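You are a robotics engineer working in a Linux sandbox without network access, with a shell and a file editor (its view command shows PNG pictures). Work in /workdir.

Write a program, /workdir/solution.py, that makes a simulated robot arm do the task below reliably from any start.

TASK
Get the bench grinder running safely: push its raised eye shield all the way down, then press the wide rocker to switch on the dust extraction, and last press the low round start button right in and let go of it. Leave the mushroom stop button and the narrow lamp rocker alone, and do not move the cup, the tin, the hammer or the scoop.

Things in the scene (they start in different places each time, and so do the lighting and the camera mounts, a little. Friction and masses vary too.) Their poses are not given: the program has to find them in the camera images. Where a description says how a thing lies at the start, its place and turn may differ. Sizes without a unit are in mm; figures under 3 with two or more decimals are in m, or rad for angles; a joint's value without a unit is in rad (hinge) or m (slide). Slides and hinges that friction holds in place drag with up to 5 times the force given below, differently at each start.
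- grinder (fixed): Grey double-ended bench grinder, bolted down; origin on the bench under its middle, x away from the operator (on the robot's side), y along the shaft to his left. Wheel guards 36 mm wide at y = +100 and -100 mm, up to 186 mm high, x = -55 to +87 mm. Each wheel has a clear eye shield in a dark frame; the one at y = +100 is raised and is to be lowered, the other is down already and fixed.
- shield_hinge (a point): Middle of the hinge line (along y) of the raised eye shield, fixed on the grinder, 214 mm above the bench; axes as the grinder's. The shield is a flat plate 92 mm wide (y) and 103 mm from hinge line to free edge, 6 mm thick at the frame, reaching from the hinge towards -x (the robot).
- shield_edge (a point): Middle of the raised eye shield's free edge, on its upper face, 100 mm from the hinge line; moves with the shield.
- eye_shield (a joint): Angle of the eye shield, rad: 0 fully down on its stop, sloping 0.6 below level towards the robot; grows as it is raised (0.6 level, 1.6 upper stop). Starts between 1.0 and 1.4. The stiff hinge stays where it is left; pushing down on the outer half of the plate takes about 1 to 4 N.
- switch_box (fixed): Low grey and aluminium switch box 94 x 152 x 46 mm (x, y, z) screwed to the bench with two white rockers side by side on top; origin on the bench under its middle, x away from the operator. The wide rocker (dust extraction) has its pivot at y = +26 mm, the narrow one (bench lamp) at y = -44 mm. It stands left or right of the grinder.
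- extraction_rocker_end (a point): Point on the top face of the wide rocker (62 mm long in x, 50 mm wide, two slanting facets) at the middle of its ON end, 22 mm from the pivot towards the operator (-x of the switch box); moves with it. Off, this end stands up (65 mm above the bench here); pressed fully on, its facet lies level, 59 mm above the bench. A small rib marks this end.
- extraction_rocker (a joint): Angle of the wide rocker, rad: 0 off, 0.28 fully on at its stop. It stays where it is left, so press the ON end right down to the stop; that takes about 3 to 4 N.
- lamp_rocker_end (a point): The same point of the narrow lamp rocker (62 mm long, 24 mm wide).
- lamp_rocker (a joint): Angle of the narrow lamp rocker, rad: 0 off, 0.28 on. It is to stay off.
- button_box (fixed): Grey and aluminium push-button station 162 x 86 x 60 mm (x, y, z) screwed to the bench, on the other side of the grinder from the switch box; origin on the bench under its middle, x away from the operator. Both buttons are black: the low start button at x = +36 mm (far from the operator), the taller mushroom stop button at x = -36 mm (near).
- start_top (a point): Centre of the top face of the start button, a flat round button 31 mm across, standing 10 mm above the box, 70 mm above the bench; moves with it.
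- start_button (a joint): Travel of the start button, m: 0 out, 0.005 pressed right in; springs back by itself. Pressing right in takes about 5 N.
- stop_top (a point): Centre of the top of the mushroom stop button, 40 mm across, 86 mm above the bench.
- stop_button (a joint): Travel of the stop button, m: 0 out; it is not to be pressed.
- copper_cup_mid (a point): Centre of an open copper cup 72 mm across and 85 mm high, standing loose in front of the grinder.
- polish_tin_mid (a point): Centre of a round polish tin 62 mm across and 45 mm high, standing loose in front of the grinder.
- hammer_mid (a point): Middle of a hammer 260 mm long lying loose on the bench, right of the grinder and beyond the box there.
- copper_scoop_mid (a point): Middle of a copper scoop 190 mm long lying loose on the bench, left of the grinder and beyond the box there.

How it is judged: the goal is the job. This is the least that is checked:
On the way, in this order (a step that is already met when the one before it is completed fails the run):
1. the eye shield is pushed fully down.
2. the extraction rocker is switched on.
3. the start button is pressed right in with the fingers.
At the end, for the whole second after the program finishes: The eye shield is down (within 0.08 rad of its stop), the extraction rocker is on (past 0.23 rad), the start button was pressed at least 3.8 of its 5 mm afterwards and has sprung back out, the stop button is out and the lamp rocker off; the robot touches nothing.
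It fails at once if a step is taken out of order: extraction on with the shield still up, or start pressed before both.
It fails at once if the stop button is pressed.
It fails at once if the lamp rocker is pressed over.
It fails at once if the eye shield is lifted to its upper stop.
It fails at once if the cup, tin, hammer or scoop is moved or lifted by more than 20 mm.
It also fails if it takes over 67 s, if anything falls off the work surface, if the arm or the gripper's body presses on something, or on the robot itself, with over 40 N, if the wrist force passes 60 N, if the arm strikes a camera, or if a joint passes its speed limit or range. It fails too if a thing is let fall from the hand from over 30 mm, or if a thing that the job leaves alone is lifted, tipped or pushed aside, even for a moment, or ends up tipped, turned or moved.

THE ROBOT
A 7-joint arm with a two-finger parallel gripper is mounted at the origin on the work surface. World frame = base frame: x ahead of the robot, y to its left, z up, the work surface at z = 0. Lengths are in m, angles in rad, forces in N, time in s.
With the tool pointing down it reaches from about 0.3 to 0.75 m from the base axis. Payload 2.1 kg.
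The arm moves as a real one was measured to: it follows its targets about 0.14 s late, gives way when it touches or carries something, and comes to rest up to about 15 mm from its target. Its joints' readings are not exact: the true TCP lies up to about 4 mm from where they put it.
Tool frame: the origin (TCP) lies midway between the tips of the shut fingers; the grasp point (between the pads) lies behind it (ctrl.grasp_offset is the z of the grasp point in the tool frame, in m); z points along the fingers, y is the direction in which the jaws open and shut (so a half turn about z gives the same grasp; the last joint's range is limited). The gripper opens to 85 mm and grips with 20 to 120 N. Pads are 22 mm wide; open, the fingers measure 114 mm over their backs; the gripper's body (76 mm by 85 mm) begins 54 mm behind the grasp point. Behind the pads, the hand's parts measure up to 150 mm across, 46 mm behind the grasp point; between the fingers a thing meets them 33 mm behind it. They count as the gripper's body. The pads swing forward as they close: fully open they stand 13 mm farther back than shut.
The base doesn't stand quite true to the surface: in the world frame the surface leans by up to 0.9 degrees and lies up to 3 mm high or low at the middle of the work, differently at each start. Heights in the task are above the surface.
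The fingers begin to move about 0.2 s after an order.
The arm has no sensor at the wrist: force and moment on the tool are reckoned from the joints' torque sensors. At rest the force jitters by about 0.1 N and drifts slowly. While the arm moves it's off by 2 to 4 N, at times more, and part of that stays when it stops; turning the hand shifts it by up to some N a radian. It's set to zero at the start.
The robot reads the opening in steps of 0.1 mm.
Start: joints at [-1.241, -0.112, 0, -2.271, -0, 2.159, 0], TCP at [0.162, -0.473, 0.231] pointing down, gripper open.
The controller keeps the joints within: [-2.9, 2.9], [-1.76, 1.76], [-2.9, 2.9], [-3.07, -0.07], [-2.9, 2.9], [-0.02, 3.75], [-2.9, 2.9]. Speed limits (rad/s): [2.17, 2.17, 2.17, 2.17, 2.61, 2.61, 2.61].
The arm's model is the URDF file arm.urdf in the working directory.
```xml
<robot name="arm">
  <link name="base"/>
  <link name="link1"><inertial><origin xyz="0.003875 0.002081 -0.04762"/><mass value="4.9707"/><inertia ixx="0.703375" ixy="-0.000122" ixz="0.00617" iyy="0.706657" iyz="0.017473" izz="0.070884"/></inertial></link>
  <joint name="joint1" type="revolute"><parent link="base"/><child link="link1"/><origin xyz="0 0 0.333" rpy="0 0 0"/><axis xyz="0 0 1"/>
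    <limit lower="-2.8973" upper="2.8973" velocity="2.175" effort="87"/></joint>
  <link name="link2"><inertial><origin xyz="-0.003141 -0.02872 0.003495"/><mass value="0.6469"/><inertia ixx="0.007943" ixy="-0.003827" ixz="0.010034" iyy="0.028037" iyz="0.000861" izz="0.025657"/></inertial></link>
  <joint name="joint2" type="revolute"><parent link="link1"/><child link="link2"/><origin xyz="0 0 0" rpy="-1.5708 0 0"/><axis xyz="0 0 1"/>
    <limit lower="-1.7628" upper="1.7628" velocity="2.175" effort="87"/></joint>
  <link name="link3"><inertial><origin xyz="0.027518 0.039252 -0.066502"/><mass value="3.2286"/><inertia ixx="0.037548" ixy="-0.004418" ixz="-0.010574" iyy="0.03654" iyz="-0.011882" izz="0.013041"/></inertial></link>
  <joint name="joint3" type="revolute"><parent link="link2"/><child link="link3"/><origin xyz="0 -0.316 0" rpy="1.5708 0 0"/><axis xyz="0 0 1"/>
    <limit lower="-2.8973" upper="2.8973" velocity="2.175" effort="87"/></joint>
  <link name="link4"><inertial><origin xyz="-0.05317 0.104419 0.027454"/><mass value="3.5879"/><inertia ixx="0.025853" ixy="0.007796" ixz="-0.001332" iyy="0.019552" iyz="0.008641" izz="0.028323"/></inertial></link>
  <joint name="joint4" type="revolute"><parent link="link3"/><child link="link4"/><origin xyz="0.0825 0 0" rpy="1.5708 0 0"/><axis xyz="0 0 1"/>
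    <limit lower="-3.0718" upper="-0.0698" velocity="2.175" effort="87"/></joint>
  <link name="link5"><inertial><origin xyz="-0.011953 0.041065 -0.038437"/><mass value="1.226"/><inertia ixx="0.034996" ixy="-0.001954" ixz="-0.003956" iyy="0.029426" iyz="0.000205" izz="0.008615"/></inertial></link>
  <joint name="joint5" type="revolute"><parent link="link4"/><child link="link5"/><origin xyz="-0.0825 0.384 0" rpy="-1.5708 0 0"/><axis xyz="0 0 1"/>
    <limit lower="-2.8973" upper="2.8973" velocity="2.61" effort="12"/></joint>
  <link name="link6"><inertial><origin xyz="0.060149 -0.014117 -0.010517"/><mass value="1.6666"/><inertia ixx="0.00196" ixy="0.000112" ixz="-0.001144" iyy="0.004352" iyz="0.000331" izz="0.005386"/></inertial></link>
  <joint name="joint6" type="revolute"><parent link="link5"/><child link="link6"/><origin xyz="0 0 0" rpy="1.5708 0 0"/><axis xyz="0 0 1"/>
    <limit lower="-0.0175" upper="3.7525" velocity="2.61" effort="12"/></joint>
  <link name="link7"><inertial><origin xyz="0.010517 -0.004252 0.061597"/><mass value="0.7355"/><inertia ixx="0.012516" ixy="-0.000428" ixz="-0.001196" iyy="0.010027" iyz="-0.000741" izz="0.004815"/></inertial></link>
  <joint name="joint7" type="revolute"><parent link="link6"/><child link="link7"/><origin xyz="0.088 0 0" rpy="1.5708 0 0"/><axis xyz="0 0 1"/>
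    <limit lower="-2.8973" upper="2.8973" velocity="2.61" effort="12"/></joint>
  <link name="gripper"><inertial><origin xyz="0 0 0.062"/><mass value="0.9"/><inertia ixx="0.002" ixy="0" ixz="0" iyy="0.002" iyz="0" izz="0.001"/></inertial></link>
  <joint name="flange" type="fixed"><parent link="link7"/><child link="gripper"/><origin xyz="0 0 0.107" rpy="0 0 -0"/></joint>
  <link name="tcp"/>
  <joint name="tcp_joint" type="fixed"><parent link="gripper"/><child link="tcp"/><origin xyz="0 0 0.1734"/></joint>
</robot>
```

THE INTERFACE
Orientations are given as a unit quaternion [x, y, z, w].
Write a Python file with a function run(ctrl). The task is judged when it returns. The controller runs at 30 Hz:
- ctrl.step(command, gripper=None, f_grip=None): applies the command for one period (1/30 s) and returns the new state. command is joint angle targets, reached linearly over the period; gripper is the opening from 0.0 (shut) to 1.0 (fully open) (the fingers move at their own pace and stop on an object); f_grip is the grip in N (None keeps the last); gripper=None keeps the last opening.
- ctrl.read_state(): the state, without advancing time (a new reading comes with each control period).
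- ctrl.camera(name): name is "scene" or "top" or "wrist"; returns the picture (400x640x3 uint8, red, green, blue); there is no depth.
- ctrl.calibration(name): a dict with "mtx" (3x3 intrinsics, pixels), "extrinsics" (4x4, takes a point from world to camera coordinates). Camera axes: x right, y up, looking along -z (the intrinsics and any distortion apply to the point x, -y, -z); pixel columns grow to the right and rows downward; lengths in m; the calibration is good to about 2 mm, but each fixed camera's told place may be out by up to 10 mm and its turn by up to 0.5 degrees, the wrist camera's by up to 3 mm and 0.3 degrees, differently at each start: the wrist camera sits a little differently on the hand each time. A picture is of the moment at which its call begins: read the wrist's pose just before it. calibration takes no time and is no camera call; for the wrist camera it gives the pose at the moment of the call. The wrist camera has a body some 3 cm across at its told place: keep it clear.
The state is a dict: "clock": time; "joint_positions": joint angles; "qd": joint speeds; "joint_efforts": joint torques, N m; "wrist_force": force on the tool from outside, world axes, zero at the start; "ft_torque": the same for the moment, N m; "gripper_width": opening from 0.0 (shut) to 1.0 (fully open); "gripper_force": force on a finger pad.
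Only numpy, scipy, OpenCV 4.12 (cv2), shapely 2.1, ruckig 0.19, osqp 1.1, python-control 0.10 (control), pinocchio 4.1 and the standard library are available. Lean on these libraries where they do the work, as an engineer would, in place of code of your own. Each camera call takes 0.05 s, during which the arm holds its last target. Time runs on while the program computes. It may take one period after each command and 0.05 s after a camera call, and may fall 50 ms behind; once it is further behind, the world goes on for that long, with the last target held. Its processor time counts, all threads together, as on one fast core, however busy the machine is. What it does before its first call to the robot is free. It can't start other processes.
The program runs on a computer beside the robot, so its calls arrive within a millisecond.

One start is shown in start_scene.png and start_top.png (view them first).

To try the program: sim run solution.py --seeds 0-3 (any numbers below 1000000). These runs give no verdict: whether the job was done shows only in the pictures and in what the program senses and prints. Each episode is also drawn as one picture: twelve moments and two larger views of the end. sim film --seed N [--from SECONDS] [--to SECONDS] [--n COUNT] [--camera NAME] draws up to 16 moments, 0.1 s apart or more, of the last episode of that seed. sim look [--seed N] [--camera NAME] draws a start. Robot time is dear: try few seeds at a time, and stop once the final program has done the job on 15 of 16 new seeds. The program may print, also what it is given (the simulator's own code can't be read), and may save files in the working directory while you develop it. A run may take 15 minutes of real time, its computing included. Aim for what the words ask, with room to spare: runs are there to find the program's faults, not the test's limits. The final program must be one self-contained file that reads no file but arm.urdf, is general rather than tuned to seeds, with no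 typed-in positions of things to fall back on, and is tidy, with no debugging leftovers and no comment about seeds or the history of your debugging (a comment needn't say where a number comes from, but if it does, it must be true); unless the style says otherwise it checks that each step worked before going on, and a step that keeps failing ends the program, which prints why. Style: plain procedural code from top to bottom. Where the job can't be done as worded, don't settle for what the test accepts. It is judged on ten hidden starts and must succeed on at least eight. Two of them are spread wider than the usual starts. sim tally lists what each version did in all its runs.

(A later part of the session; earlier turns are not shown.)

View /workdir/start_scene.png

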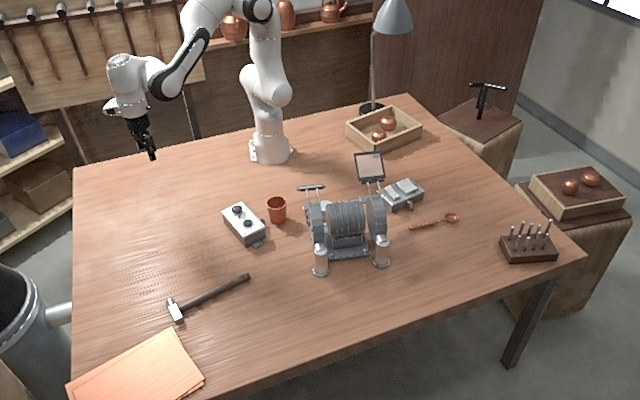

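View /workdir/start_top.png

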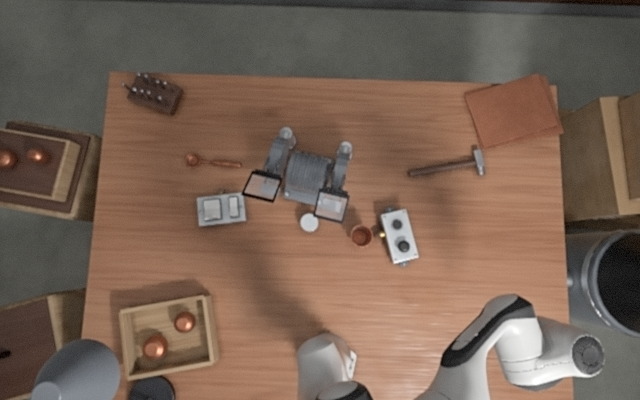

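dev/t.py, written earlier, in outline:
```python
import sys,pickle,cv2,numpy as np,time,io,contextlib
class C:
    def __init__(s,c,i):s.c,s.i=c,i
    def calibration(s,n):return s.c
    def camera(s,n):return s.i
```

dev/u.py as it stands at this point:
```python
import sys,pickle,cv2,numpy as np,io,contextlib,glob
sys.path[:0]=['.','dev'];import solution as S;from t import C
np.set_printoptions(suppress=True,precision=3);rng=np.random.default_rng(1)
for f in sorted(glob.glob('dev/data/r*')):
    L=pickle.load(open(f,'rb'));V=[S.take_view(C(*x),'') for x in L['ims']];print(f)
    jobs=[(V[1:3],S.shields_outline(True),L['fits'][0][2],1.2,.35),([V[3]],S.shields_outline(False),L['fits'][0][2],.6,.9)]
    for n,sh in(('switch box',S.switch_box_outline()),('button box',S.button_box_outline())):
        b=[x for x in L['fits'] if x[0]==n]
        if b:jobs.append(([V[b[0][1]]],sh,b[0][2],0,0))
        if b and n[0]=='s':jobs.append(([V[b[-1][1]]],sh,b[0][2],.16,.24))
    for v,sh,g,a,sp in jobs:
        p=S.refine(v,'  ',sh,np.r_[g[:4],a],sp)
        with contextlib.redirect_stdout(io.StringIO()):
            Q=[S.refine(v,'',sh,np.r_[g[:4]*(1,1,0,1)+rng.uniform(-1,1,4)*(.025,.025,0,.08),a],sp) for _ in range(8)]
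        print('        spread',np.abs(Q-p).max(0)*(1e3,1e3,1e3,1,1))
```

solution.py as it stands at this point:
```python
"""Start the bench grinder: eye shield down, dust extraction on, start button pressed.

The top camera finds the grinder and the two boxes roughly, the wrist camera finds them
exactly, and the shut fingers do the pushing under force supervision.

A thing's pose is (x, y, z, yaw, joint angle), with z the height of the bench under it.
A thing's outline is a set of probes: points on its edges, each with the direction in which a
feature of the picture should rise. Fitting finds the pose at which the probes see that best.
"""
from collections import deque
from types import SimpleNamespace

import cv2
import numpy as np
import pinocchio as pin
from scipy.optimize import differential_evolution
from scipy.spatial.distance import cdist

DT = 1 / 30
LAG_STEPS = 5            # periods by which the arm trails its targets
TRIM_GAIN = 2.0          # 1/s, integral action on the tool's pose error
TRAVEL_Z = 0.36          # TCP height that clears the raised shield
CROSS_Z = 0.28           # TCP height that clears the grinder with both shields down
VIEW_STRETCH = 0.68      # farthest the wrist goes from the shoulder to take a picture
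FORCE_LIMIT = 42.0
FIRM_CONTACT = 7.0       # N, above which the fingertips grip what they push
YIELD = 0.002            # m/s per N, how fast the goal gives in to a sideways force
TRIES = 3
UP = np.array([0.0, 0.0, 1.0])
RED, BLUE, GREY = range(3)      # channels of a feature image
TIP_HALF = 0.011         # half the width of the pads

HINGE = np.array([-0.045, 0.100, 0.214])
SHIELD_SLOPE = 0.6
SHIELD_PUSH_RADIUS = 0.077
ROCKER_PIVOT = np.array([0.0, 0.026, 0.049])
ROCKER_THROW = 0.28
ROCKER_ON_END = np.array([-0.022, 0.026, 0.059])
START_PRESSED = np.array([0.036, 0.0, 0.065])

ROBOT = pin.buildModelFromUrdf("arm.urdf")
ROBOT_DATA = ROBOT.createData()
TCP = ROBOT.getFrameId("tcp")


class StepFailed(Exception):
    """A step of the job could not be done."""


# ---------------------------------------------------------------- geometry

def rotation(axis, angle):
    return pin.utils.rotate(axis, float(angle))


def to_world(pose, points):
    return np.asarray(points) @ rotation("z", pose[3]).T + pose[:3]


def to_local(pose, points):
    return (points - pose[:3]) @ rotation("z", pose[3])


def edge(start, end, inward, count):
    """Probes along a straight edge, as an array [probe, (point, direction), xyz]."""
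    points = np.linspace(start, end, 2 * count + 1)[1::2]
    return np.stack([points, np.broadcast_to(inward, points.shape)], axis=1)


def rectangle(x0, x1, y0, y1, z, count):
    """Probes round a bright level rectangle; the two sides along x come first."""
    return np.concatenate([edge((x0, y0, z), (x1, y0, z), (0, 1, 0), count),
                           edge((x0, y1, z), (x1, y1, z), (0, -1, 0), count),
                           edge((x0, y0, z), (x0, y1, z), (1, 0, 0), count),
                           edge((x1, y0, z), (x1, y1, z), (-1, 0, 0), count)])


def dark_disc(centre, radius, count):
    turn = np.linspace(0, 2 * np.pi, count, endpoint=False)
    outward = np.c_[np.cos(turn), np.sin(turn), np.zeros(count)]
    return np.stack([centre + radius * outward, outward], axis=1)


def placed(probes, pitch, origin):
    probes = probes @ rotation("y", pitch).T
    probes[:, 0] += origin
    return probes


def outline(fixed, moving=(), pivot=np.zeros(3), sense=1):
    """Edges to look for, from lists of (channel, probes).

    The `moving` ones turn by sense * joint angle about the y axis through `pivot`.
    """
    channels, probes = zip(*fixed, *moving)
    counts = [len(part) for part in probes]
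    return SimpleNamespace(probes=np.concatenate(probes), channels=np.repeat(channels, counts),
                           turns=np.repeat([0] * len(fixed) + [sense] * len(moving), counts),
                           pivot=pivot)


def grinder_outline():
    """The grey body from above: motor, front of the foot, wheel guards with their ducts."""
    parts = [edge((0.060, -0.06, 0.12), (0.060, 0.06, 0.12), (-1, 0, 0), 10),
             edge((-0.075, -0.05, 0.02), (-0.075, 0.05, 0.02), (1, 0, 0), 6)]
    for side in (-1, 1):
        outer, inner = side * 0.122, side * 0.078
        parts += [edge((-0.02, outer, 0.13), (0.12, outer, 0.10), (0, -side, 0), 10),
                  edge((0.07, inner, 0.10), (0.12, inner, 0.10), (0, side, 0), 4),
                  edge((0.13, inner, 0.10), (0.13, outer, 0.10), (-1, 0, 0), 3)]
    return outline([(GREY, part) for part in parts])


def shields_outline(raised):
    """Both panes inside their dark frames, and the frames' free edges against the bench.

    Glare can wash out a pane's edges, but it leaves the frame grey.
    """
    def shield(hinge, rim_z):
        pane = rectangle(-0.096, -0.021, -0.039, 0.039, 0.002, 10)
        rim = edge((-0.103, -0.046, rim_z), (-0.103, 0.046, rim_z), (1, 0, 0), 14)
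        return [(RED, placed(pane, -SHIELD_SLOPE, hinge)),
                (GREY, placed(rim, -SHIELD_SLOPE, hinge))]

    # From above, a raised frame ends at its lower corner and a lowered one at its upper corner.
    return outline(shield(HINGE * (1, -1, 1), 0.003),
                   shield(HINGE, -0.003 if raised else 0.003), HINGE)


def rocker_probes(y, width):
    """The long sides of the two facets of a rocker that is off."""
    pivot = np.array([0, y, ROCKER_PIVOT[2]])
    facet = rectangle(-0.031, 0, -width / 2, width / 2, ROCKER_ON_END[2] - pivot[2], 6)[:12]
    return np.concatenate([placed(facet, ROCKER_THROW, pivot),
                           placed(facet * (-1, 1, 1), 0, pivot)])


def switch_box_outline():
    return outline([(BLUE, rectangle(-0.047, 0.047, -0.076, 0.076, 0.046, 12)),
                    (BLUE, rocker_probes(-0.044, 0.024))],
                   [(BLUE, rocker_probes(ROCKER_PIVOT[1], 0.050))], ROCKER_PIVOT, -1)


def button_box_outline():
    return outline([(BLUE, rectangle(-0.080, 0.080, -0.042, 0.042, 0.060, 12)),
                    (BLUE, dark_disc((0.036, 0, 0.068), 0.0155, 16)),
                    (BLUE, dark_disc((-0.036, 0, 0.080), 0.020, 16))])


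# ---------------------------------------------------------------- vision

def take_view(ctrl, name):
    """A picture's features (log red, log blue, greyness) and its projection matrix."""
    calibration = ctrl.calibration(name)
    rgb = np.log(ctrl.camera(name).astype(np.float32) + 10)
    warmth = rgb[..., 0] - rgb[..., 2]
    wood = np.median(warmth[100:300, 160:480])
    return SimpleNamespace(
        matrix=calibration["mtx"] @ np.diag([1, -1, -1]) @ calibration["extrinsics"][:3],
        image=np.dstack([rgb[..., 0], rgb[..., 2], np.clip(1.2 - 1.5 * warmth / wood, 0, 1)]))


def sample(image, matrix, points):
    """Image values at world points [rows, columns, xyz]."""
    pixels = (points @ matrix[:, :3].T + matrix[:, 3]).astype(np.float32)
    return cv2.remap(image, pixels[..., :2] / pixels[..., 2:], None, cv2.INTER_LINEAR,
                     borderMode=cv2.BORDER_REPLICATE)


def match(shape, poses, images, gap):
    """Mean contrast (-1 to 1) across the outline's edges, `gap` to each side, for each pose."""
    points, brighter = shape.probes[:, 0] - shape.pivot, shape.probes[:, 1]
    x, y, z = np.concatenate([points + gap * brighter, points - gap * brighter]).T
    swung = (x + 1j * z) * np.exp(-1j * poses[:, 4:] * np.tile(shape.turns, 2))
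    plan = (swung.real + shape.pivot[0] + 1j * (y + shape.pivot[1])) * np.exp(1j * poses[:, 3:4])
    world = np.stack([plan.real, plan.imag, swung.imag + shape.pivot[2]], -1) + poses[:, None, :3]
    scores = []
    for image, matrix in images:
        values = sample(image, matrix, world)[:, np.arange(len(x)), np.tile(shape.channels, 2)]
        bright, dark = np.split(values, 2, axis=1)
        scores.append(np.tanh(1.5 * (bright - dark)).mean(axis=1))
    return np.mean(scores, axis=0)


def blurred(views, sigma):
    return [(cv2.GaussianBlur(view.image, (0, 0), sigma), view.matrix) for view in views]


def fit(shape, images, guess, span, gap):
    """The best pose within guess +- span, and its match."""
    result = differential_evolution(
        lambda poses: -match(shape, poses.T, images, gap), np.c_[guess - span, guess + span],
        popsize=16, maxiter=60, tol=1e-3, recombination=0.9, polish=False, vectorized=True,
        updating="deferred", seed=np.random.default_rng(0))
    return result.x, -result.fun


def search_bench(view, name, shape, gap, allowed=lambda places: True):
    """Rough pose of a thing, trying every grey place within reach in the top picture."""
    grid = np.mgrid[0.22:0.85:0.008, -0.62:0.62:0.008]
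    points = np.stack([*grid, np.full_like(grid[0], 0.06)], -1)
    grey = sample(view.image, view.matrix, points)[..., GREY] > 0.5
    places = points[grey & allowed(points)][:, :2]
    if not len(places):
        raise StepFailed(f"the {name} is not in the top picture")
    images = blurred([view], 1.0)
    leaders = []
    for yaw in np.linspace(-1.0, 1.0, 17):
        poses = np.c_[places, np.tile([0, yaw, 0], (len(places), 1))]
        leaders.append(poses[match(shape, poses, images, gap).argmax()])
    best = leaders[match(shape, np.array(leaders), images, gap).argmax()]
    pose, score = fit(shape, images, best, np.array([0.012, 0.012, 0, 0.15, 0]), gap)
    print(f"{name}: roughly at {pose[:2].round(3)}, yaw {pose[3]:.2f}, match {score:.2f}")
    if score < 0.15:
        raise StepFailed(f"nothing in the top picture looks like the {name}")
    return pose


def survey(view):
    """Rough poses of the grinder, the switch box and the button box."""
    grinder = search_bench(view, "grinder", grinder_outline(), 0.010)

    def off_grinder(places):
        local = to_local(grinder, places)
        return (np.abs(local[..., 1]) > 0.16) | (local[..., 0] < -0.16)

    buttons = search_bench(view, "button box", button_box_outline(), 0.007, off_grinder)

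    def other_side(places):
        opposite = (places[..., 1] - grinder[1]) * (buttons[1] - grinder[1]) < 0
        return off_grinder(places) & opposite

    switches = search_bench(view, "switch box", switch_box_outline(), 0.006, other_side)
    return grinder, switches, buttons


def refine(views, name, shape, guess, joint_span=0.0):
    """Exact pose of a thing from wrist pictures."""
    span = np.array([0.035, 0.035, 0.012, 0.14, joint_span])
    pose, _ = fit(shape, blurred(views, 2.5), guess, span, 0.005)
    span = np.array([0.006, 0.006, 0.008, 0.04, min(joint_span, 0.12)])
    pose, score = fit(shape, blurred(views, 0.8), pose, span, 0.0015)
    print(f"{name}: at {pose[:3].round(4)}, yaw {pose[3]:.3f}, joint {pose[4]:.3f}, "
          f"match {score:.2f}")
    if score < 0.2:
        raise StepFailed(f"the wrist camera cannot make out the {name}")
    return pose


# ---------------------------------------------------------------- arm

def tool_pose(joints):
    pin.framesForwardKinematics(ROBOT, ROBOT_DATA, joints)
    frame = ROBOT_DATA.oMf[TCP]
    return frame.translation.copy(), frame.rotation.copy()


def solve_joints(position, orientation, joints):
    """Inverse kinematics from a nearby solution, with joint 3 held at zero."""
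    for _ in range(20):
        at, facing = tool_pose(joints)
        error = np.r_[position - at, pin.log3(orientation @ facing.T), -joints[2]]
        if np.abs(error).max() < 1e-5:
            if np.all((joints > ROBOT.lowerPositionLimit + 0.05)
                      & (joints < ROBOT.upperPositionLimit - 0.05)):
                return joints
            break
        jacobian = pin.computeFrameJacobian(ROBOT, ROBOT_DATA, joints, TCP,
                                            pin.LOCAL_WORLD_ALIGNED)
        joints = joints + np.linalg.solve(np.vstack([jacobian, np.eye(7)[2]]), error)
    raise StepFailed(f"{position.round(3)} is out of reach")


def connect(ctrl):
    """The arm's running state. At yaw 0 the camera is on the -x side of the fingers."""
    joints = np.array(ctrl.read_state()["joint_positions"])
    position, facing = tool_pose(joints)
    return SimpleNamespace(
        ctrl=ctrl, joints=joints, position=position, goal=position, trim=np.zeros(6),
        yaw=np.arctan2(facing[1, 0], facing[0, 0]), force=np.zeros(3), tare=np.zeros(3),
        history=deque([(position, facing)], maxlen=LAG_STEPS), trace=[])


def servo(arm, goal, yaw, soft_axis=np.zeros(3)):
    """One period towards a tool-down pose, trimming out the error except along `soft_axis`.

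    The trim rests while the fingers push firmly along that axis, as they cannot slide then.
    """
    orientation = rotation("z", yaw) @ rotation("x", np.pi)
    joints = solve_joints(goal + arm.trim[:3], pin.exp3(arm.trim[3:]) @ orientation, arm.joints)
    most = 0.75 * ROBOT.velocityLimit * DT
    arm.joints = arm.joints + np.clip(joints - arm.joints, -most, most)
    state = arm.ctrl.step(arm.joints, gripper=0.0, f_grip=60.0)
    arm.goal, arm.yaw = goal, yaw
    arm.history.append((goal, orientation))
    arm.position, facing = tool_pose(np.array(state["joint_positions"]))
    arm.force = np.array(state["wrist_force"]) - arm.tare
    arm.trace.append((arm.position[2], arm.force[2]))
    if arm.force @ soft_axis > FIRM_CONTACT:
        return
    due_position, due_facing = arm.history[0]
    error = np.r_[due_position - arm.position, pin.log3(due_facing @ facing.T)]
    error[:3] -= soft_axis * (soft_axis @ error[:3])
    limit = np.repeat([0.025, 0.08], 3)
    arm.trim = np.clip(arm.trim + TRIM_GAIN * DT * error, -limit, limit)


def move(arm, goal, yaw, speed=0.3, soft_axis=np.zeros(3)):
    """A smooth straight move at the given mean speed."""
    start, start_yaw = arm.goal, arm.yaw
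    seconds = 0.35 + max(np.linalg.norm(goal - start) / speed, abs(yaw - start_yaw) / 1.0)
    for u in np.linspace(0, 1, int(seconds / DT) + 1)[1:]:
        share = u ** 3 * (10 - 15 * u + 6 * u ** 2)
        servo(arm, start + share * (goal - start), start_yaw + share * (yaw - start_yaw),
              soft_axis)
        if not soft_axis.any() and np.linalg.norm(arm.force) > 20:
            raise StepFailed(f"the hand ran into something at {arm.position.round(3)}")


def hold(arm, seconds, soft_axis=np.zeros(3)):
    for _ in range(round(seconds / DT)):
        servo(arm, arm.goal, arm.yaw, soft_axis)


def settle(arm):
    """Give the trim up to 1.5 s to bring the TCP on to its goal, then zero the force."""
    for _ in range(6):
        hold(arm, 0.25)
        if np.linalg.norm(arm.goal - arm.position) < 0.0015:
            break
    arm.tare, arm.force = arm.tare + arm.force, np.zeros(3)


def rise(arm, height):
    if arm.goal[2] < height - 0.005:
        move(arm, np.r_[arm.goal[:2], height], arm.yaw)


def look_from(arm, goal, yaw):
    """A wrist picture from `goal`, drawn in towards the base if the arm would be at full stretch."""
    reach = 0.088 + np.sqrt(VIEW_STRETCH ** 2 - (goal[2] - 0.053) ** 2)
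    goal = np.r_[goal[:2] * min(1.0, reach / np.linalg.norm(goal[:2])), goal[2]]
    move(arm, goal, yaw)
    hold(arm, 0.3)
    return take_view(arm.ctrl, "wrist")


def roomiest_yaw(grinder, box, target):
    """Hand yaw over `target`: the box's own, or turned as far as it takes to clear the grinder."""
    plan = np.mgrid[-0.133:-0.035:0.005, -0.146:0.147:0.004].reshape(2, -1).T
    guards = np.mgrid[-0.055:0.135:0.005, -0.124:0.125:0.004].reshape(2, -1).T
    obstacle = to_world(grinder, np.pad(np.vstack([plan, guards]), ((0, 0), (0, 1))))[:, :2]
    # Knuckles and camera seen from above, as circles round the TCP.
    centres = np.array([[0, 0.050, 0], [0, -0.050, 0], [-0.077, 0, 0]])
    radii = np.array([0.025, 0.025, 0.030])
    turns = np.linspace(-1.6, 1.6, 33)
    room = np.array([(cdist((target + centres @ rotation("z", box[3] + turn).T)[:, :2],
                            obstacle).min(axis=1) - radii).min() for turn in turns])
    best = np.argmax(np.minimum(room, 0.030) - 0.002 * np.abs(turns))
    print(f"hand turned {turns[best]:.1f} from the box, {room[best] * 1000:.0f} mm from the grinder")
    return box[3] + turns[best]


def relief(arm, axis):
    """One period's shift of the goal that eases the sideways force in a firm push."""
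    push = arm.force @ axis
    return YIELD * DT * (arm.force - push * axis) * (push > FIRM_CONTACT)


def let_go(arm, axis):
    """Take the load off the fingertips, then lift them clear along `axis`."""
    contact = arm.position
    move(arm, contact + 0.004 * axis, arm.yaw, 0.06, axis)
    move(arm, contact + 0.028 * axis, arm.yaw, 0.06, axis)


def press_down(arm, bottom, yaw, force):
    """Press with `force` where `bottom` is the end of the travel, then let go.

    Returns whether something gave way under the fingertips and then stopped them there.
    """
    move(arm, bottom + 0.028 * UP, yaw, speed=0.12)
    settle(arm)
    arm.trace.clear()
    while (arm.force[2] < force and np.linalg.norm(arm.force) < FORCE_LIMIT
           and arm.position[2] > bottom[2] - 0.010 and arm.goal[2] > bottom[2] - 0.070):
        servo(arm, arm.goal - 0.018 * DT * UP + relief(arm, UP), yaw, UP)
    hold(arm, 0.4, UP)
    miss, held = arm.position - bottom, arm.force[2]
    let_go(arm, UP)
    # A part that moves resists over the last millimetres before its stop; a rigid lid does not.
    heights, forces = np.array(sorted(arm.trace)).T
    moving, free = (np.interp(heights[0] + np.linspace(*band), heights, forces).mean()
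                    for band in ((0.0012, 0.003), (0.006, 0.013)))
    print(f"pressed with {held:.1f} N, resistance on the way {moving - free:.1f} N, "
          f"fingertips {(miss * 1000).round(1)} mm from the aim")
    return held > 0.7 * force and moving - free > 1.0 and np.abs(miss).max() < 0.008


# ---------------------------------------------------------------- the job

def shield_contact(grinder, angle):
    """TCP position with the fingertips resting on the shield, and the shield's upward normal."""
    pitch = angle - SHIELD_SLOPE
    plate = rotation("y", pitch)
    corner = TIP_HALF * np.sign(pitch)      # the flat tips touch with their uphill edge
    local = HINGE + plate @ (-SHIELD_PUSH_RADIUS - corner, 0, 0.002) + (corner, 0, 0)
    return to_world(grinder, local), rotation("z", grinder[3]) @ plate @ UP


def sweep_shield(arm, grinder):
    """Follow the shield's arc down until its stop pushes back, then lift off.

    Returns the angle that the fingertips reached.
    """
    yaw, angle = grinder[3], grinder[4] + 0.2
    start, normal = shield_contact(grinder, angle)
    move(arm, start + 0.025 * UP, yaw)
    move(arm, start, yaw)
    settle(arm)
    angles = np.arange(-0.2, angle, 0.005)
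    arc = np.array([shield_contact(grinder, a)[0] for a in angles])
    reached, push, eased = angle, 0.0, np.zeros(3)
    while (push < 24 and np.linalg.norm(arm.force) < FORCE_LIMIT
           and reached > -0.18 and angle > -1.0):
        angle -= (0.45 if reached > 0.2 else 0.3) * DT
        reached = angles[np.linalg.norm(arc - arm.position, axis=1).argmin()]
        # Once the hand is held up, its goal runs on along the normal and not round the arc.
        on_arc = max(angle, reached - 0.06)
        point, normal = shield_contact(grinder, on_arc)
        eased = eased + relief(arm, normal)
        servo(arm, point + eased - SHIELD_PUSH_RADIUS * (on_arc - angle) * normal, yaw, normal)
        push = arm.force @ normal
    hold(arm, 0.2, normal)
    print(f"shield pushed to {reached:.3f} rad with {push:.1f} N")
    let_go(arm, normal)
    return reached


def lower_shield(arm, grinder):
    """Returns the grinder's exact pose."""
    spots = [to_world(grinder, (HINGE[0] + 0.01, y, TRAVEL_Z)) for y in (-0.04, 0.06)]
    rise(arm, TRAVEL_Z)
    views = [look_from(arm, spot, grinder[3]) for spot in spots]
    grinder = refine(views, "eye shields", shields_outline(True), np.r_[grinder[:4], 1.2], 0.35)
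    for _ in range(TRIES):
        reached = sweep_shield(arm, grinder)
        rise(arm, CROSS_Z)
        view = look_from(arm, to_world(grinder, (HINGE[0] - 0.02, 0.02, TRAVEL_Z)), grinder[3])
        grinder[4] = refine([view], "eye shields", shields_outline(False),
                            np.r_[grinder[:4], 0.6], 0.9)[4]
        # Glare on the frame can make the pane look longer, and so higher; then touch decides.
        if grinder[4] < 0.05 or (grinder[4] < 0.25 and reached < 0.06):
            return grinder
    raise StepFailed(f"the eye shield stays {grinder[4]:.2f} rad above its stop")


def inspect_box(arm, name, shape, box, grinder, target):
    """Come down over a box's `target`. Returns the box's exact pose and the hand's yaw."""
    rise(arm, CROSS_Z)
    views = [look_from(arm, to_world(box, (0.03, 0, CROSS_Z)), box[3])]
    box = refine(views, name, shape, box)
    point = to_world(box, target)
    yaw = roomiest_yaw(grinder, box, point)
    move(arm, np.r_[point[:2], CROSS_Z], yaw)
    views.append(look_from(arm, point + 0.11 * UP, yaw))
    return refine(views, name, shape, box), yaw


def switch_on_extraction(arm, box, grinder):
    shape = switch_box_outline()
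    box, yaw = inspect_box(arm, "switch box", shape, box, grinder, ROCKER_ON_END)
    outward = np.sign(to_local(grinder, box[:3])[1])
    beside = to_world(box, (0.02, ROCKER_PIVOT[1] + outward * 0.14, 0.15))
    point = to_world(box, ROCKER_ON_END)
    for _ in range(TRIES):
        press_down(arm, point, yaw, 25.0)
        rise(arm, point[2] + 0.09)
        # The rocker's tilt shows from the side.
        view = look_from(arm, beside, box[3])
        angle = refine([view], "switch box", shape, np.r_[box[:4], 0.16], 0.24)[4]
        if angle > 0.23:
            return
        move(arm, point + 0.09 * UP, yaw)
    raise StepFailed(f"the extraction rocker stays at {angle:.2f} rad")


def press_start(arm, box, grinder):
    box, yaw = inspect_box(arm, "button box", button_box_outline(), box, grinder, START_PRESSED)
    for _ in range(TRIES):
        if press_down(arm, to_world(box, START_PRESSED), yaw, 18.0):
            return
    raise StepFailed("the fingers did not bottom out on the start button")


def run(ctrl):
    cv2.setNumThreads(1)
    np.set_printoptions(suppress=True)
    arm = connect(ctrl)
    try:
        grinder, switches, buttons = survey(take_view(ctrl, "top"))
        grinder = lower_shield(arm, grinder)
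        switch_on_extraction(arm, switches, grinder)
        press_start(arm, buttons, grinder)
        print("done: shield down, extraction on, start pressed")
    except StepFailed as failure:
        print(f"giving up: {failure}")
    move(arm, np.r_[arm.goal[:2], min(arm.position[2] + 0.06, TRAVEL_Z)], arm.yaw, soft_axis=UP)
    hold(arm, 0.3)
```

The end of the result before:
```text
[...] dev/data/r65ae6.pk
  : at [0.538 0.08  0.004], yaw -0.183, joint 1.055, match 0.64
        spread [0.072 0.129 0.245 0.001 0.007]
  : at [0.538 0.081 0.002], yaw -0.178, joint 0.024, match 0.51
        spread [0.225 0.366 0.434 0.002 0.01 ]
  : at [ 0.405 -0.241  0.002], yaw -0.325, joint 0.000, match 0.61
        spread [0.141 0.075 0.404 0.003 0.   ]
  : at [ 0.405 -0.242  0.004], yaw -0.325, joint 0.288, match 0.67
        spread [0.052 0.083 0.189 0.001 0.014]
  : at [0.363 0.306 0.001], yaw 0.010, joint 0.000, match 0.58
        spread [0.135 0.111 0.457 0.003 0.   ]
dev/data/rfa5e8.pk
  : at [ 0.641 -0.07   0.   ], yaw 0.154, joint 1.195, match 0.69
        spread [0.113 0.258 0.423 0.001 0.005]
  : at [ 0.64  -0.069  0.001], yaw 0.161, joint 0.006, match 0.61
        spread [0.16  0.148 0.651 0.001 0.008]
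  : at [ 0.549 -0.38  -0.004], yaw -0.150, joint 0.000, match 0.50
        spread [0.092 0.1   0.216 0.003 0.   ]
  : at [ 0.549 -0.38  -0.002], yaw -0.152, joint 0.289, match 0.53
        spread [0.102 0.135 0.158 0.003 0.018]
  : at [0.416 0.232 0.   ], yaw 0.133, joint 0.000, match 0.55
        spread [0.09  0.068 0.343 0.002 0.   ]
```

```bash
cd /workdir; cat > dev/w.py <<'E'
import sys,pickle,cv2,numpy as np,glob
sys.path[:0]=['.','dev'];import solution as S;from t import C,draw
r=[]
for h in ('63576','3a3fc'):
    L=pickle.load(open(f'dev/data/r{h}.pk','rb'));v=S.take_view(C(*L['ims'][3]),'');sh=S.shields_outline(False)
    p=S.refine([v],'',sh,np.r_[L['fits'][0][2][:4],.6],.9)
    im=cv2.resize(L['ims'][3][1][...,::-1],None,fx=3,fy=3);draw(im,v,sh,p,3)
    g=cv2.resize(np.dstack([v.image[...,2]*255]*3).astype('u1'),None,fx=3,fy=3)
    r.append(np.hstack([im[200:650,450:1400],g[200:650,450:1400]]))
cv2.imwrite('dev/m.png',np.vstack(r))
E
python dev/w.py
```

View /workdir/dev/m.png

```text
: at [0.6952 0.0625 0.0063], yaw -0.406, joint 0.253, match 0.36
: at [ 0.5865  0.0364 -0.0023], yaw 0.334, joint 0.023, match 0.44
```

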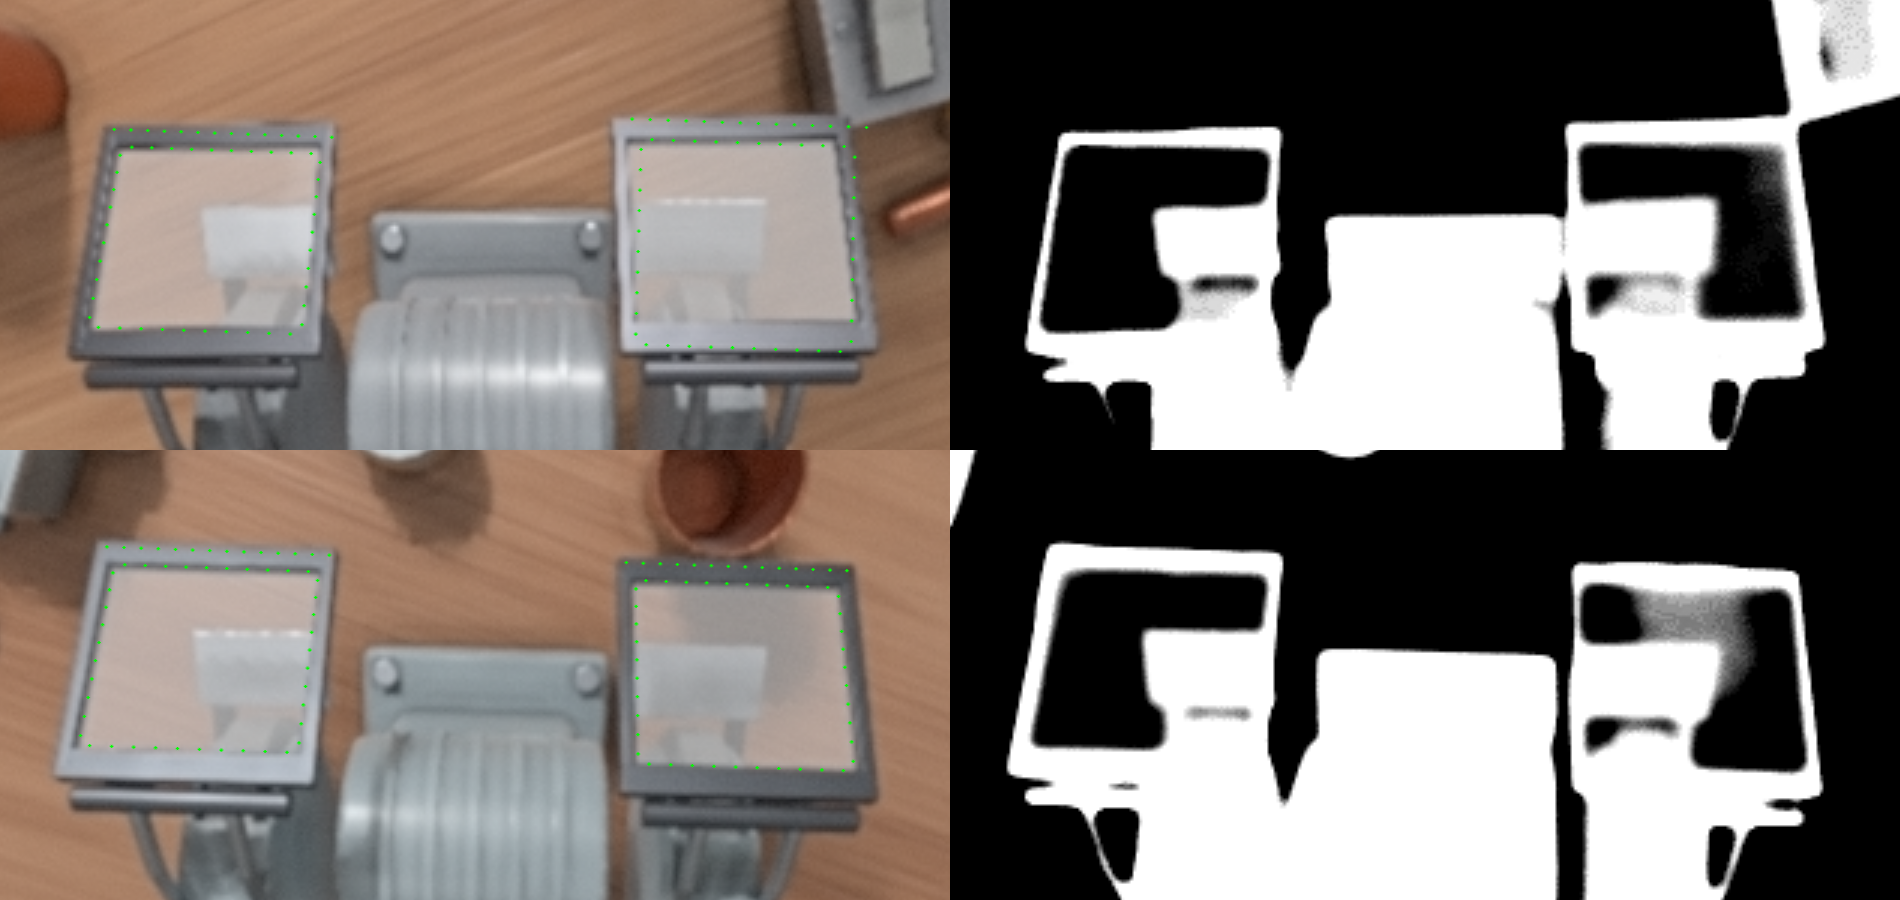

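```bash
cd /workdir; python - <<'E'
s=open('solution.py').read()
def R(a,b):
    global s
    assert a in s,a
    s=s.replace(a,b)
R("the frames' free edges against","the frames' outer edges against")
R("rim = edge((-0.103, -0.046, rim_z), (-0.103, 0.046, rim_z), (1, 0, 0), 14)","rim = rectangle(-0.104, -0.021, -0.047, 0.047, rim_z, 10)[:30]")
R("the two sides along x come first.","its sides at y0, y1, x0 and x1 in turn.")
R('''def refine(views, name, shape, guess, joint_span=0.0):
    """Exact pose of a thing from wrist pictures."""
    span = np.array([0.035, 0.035, 0.012, 0.14, joint_span])
''','''def refine(views, name, shape, guess, joint_span=0.0, place_span=ROUGH):
    """Exact pose of a thing from wrist pictures."""
    span = np.r_[place_span, joint_span]
''')
R('''\nHINGE =''','''ROUGH = (0.035, 0.035, 0.012, 0.14)     # doubt in x, y, z and yaw after the top picture
KNOWN = (0.003, 0.003, 0.003, 0.01)     # the same after wrist pictures

HINGE =''')
R('0.6], 0.9)','0.6], 0.9, KNOWN)');R('0.16], 0.24)','0.16], 0.24, KNOWN)')
R('''        # Glare on the frame can make the pane look longer, and so higher; then touch decides.
        if grinder[4] < 0.05 or (grinder[4] < 0.25 and reached < 0.06):''','''        # Glare on the frame can make the shield look a little high; then touch decides.
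        if grinder[4] < 0.05 or (grinder[4] < 0.2 and reached < 0.05):''')
open('solution.py','w').write(s)
u=open('dev/u.py').read()
u=u.replace("        p=S.refine(v,'  ',sh,np.r_[g[:4],a],sp)","        k=a in(.6,.16);K=S.KNOWN if k else S.ROUGH;p=S.refine(v,'  ',sh,np.r_[g[:4],a],sp,K)").replace("g[:4]*(1,1,0,1)+rng.uniform(-1,1,4)*(.025,.025,0,.08),a],sp)","g[:4]*(1,1,k,1)+(.1 if k else 1)*rng.uniform(-1,1,4)*(.025,.025,0,.08),a],sp,K)")
u=u.replace("    for v,sh","    jobs=jobs[:2]+jobs[3:4]+[([V[1]],S.shields_outline(False),L['fits'][0][2],.6,.9)]\n    for v,sh")
open('dev/u.py','w').write(u)
E
OMP_NUM_THREADS=1 python dev/u.py;  cat solution.py dev/wrap.txt > dev/logged.py; for s in 18 41 33; do sim run dev/logged.py --seeds $s; done | tee dev/o.txt; python dev/pl.py $(awk '$1=="log"{print $2}' dev/o.txt)
```

View /workdir/dev/m.png

```text
dev/data/r0c325.pk
  : at [ 0.61  -0.014 -0.001], yaw -0.124, joint 1.267, match 0.52
        spread [0.133 0.106 0.157 0.002 0.006]
  : at [ 0.61  -0.013 -0.004], yaw -0.121, joint 0.015, match 0.50
        spread [0.181 0.193 0.339 0.002 0.01 ]
  : at [ 0.61  -0.013 -0.004], yaw -0.124, joint 1.236, match 0.51
        spread [0.127 0.264 0.195 0.002 0.006]
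dev/data/r2c64d.pk
  : at [ 0.677 -0.108 -0.001], yaw -0.334, joint 1.044, match 0.43
        spread [0.107 0.061 0.234 0.001 0.004]
  : at [ 0.678 -0.106  0.001], yaw -0.338, joint 0.005, match 0.38
        spread [0.357 3.337 6.995 0.008 0.023]
  : at [ 0.449 -0.301 -0.005], yaw -0.674, joint 0.285, match 0.52
        spread [0.086 0.104 0.27  0.002 0.01 ]
  : at [ 0.678 -0.108 -0.003], yaw -0.336, joint 1.003, match 0.44
        spread [0.122 0.051 0.31  0.001 0.006]
dev/data/r3a3fc.pk
  : at [ 0.586  0.036 -0.004], yaw 0.342, joint 1.172, match 0.47
        spread [0.31  0.051 0.145 0.003 0.012]
  : at [ 0.587  0.036 -0.004], yaw 0.339, joint 0.010, match 0.44
        spread [4.036 5.54  5.755 0.044 0.028]
  : at [ 0.317  0.35  -0.003], yaw 0.538, joint 0.275, match 0.54
        spread [0.228 0.156 0.212 0.002 0.005]
  : at [ 0.586  0.037 -0.006], yaw 0.343, joint 1.147, match 0.48
        spread [0.206 0.119 0.214 0.002 0.005]
dev/data/r63576.pk
  : at [0.692 0.067 0.005], yaw -0.362, joint 1.327, match 0.52
        spread [0.102 0.184 0.177 0.001 0.002]
  : at [0.692 0.07  0.003], yaw -0.356, joint -0.003, match 0.40
        spread [0.158 0.145 0.191 0.001 0.007]
  : at [0.601 0.363 0.005], yaw -0.087, joint 0.303, match 0.48
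        spread [0.131 0.227 0.41  0.001 0.008]
  : at [ 0.692  0.066 -0.   ], yaw -0.369, joint 1.310, match 0.44
        spread [0.058 0.049 0.297 0.001 0.004]
dev/data/r65ae6.pk
  : at [0.538 0.08  0.002], yaw -0.178, joint 1.089, match 0.52
        spread [0.115 0.21  0.465 0.001 0.005]
  : at [ 0.538  0.082 -0.001], yaw -0.172, joint -0.004, match 0.44
        spread [0.118 0.235 0.2   0.002 0.006]
  : at [ 0.405 -0.242  0.004], yaw -0.326, joint 0.295, match 0.67
        spread [0.052 0.128 0.208 0.001 0.011]
  : at [ 0.537  0.083 -0.004], yaw -0.168, joint 1.099, match 0.48
        spread [1.628 1.253 3.228 0.017 0.085]
dev/data/rfa5e8.pk
  : at [ 0.641 -0.069 -0.002], yaw 0.156, joint 1.200, match 0.51
        spread [0.135 0.074 0.176 0.002 0.007]
  : at [ 0.64  -0.068 -0.003], yaw 0.163, joint 0.001, match 0.52
        spread [0.115 0.08  0.271 0.001 0.005]
  : at [ 0.549 -0.38  -0.001], yaw -0.152, joint 0.294, match 0.53
        spread [0.182 0.125 0.267 0.001 0.008]
  : at [ 0.64  -0.067 -0.006], yaw 0.159, joint 1.182, match 0.50
        spread [0.128 0.133 0.272 0.001 0.005]
seed 18: ran (46.88 s, 0.47 s of it while the program computed)
  peaks (forces smoothed over 0.04 s; joint_speed as a share of its limit): {'wrist_N': 24.59, 'joint_speed': 0.65}
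  printed:
    grinder: roughly at [0.697 0.077], yaw -0.40, match 0.77
    button box: roughly at [ 0.465 -0.253], yaw 0.03, match 0.83
    switch box: roughly at [0.603 0.365], yaw -0.08, match 0.50
    eye shields: at [0.6923 0.0672 0.0056], yaw -0.362, joint 1.329, match 0.52
    shield pushed to -0.015 rad with 24.4 N
    eye shields: at [0.6922 0.0698 0.0036], yaw -0.353, joint -0.011, match 0.40
    switch box: at [0.5989 0.3644 0.0045], yaw -0.086, joint 0.000, match 0.55
    hand turned 0.0 from the box, 77 mm from the grinder
    switch box: at [0.5995 0.364  0.0048], yaw -0.085, joint 0.000, match 0.51
    pressed with 24.9 N, resistance on the way 0.4 N, fingertips [-5.9 -1.1 -1.1] mm from the aim
    switch box: at [0.6009 0.3627 0.0046], yaw -0.088, joint 0.279, match 0.48
    button box: at [ 0.4619 -0.2558  0.004 ], yaw 0.036, joint 0.000, match 0.63
    hand turned 0.0 from the box, 153 mm from the grinder
    button box: at [ 0.462  -0.2562  0.0023], yaw 0.036, joint 0.000, match 0.64
    pressed with 18.2 N, resistance on the way 4.1 N, fingertips [ 1.  -0.5 -1.2] mm from the aim
    done: shield down, extraction on, start pressed
    log 63576
seed 18 drawn, picture: /workdir/pics/film_9_18.png
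1 run
seed 41: ran (44.71 s, 0.39 s of it while the program computed)
  peaks (forces smoothed over 0.04 s; joint_speed as a share of its limit): {'wrist_N': 25.31, 'joint_speed': 0.53}
  printed:
    grinder: roughly at [0.633 0.118], yaw 0.58, match 0.80
    button box: roughly at [ 0.532 -0.267], yaw 0.68, match 0.72
    switch box: roughly at [0.351 0.285], yaw 0.48, match 0.49
    eye shields: at [0.6371 0.1226 0.0018], yaw 0.557, joint 1.151, match 0.50
    shield pushed to -0.030 rad with 24.2 N
    eye shields: at [0.6361 0.1215 0.0041], yaw 0.565, joint -0.010, match 0.46
    switch box: at [ 0.3543  0.279  -0.0029], yaw 0.479, joint 0.000, match 0.54
    hand turned 0.0 from the box, 99 mm from the grinder
    switch box: at [ 0.3543  0.2785 -0.002 ], yaw 0.483, joint 0.000, match 0.49
    pressed with 24.7 N, resistance on the way -2.1 N, fingertips [-5.8 -3.8 -1.1] mm from the aim
    switch box: at [0.3543 0.2785 0.0006], yaw 0.482, joint 0.288, match 0.53
    button box: at [ 0.5374 -0.2697  0.0087], yaw 0.684, joint 0.000, match 0.65
    hand turned 0.0 from the box, 127 mm from the grinder
    button box: at [ 0.5375 -0.2704  0.0079], yaw 0.685, joint 0.000, match 0.66
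    pressed with 19.6 N, resistance on the way 5.1 N, fingertips [ 0.9 -0.6 -1.9] mm from the aim
    done: shield down, extraction on, start pressed
    log e639a
seed 41 drawn, picture: /workdir/pics/film_10_41.png
1 run
seed 33: ran (46.19 s, 0.44 s of it while the program computed)
  peaks (forces smoothed over 0.04 s; joint_speed as a share of its limit): {'wrist_N': 24.26, 'joint_speed': 0.66}
  printed:
    grinder: roughly at [0.704 0.02 ], yaw 0.04, match 0.84
    button box: roughly at [0.491 0.27 ], yaw -0.21, match 0.75
    switch box: roughly at [ 0.548 -0.316], yaw 0.19, match 0.52
    eye shields: at [ 0.7035  0.0251 -0.0046], yaw 0.036, joint 1.178, match 0.44
    shield pushed to -0.010 rad with 24.7 N
    eye shields: at [0.7031 0.0264 0.0005], yaw 0.041, joint -0.004, match 0.43
    switch box: at [ 0.5463 -0.3115 -0.0037], yaw 0.199, joint 0.000, match 0.56
    hand turned 0.0 from the box, 108 mm from the grinder
    switch box: at [ 0.5465 -0.3118 -0.003 ], yaw 0.198, joint 0.000, match 0.51
    pressed with 26.3 N, resistance on the way 7.2 N, fingertips [-7.   1.   2.2] mm from the aim
    switch box: at [ 0.5475 -0.3115 -0.0013], yaw 0.196, joint 0.267, match 0.59
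    button box: at [0.4828 0.2738 0.0002], yaw -0.197, joint 0.000, match 0.58
    hand turned 0.0 from the box, 52 mm from the grinder
    button box: at [ 0.4832  0.2738 -0.0019], yaw -0.196, joint 0.000, match 0.60
    pressed with 18.8 N, resistance on the way 3.7 N, fingertips [-0.   0.1 -0.5] mm from the aim
    done: shield down, extraction on, start pressed
    log cb7a4
seed 33 drawn, picture: /workdir/pics/film_11_33.png
1 run
```

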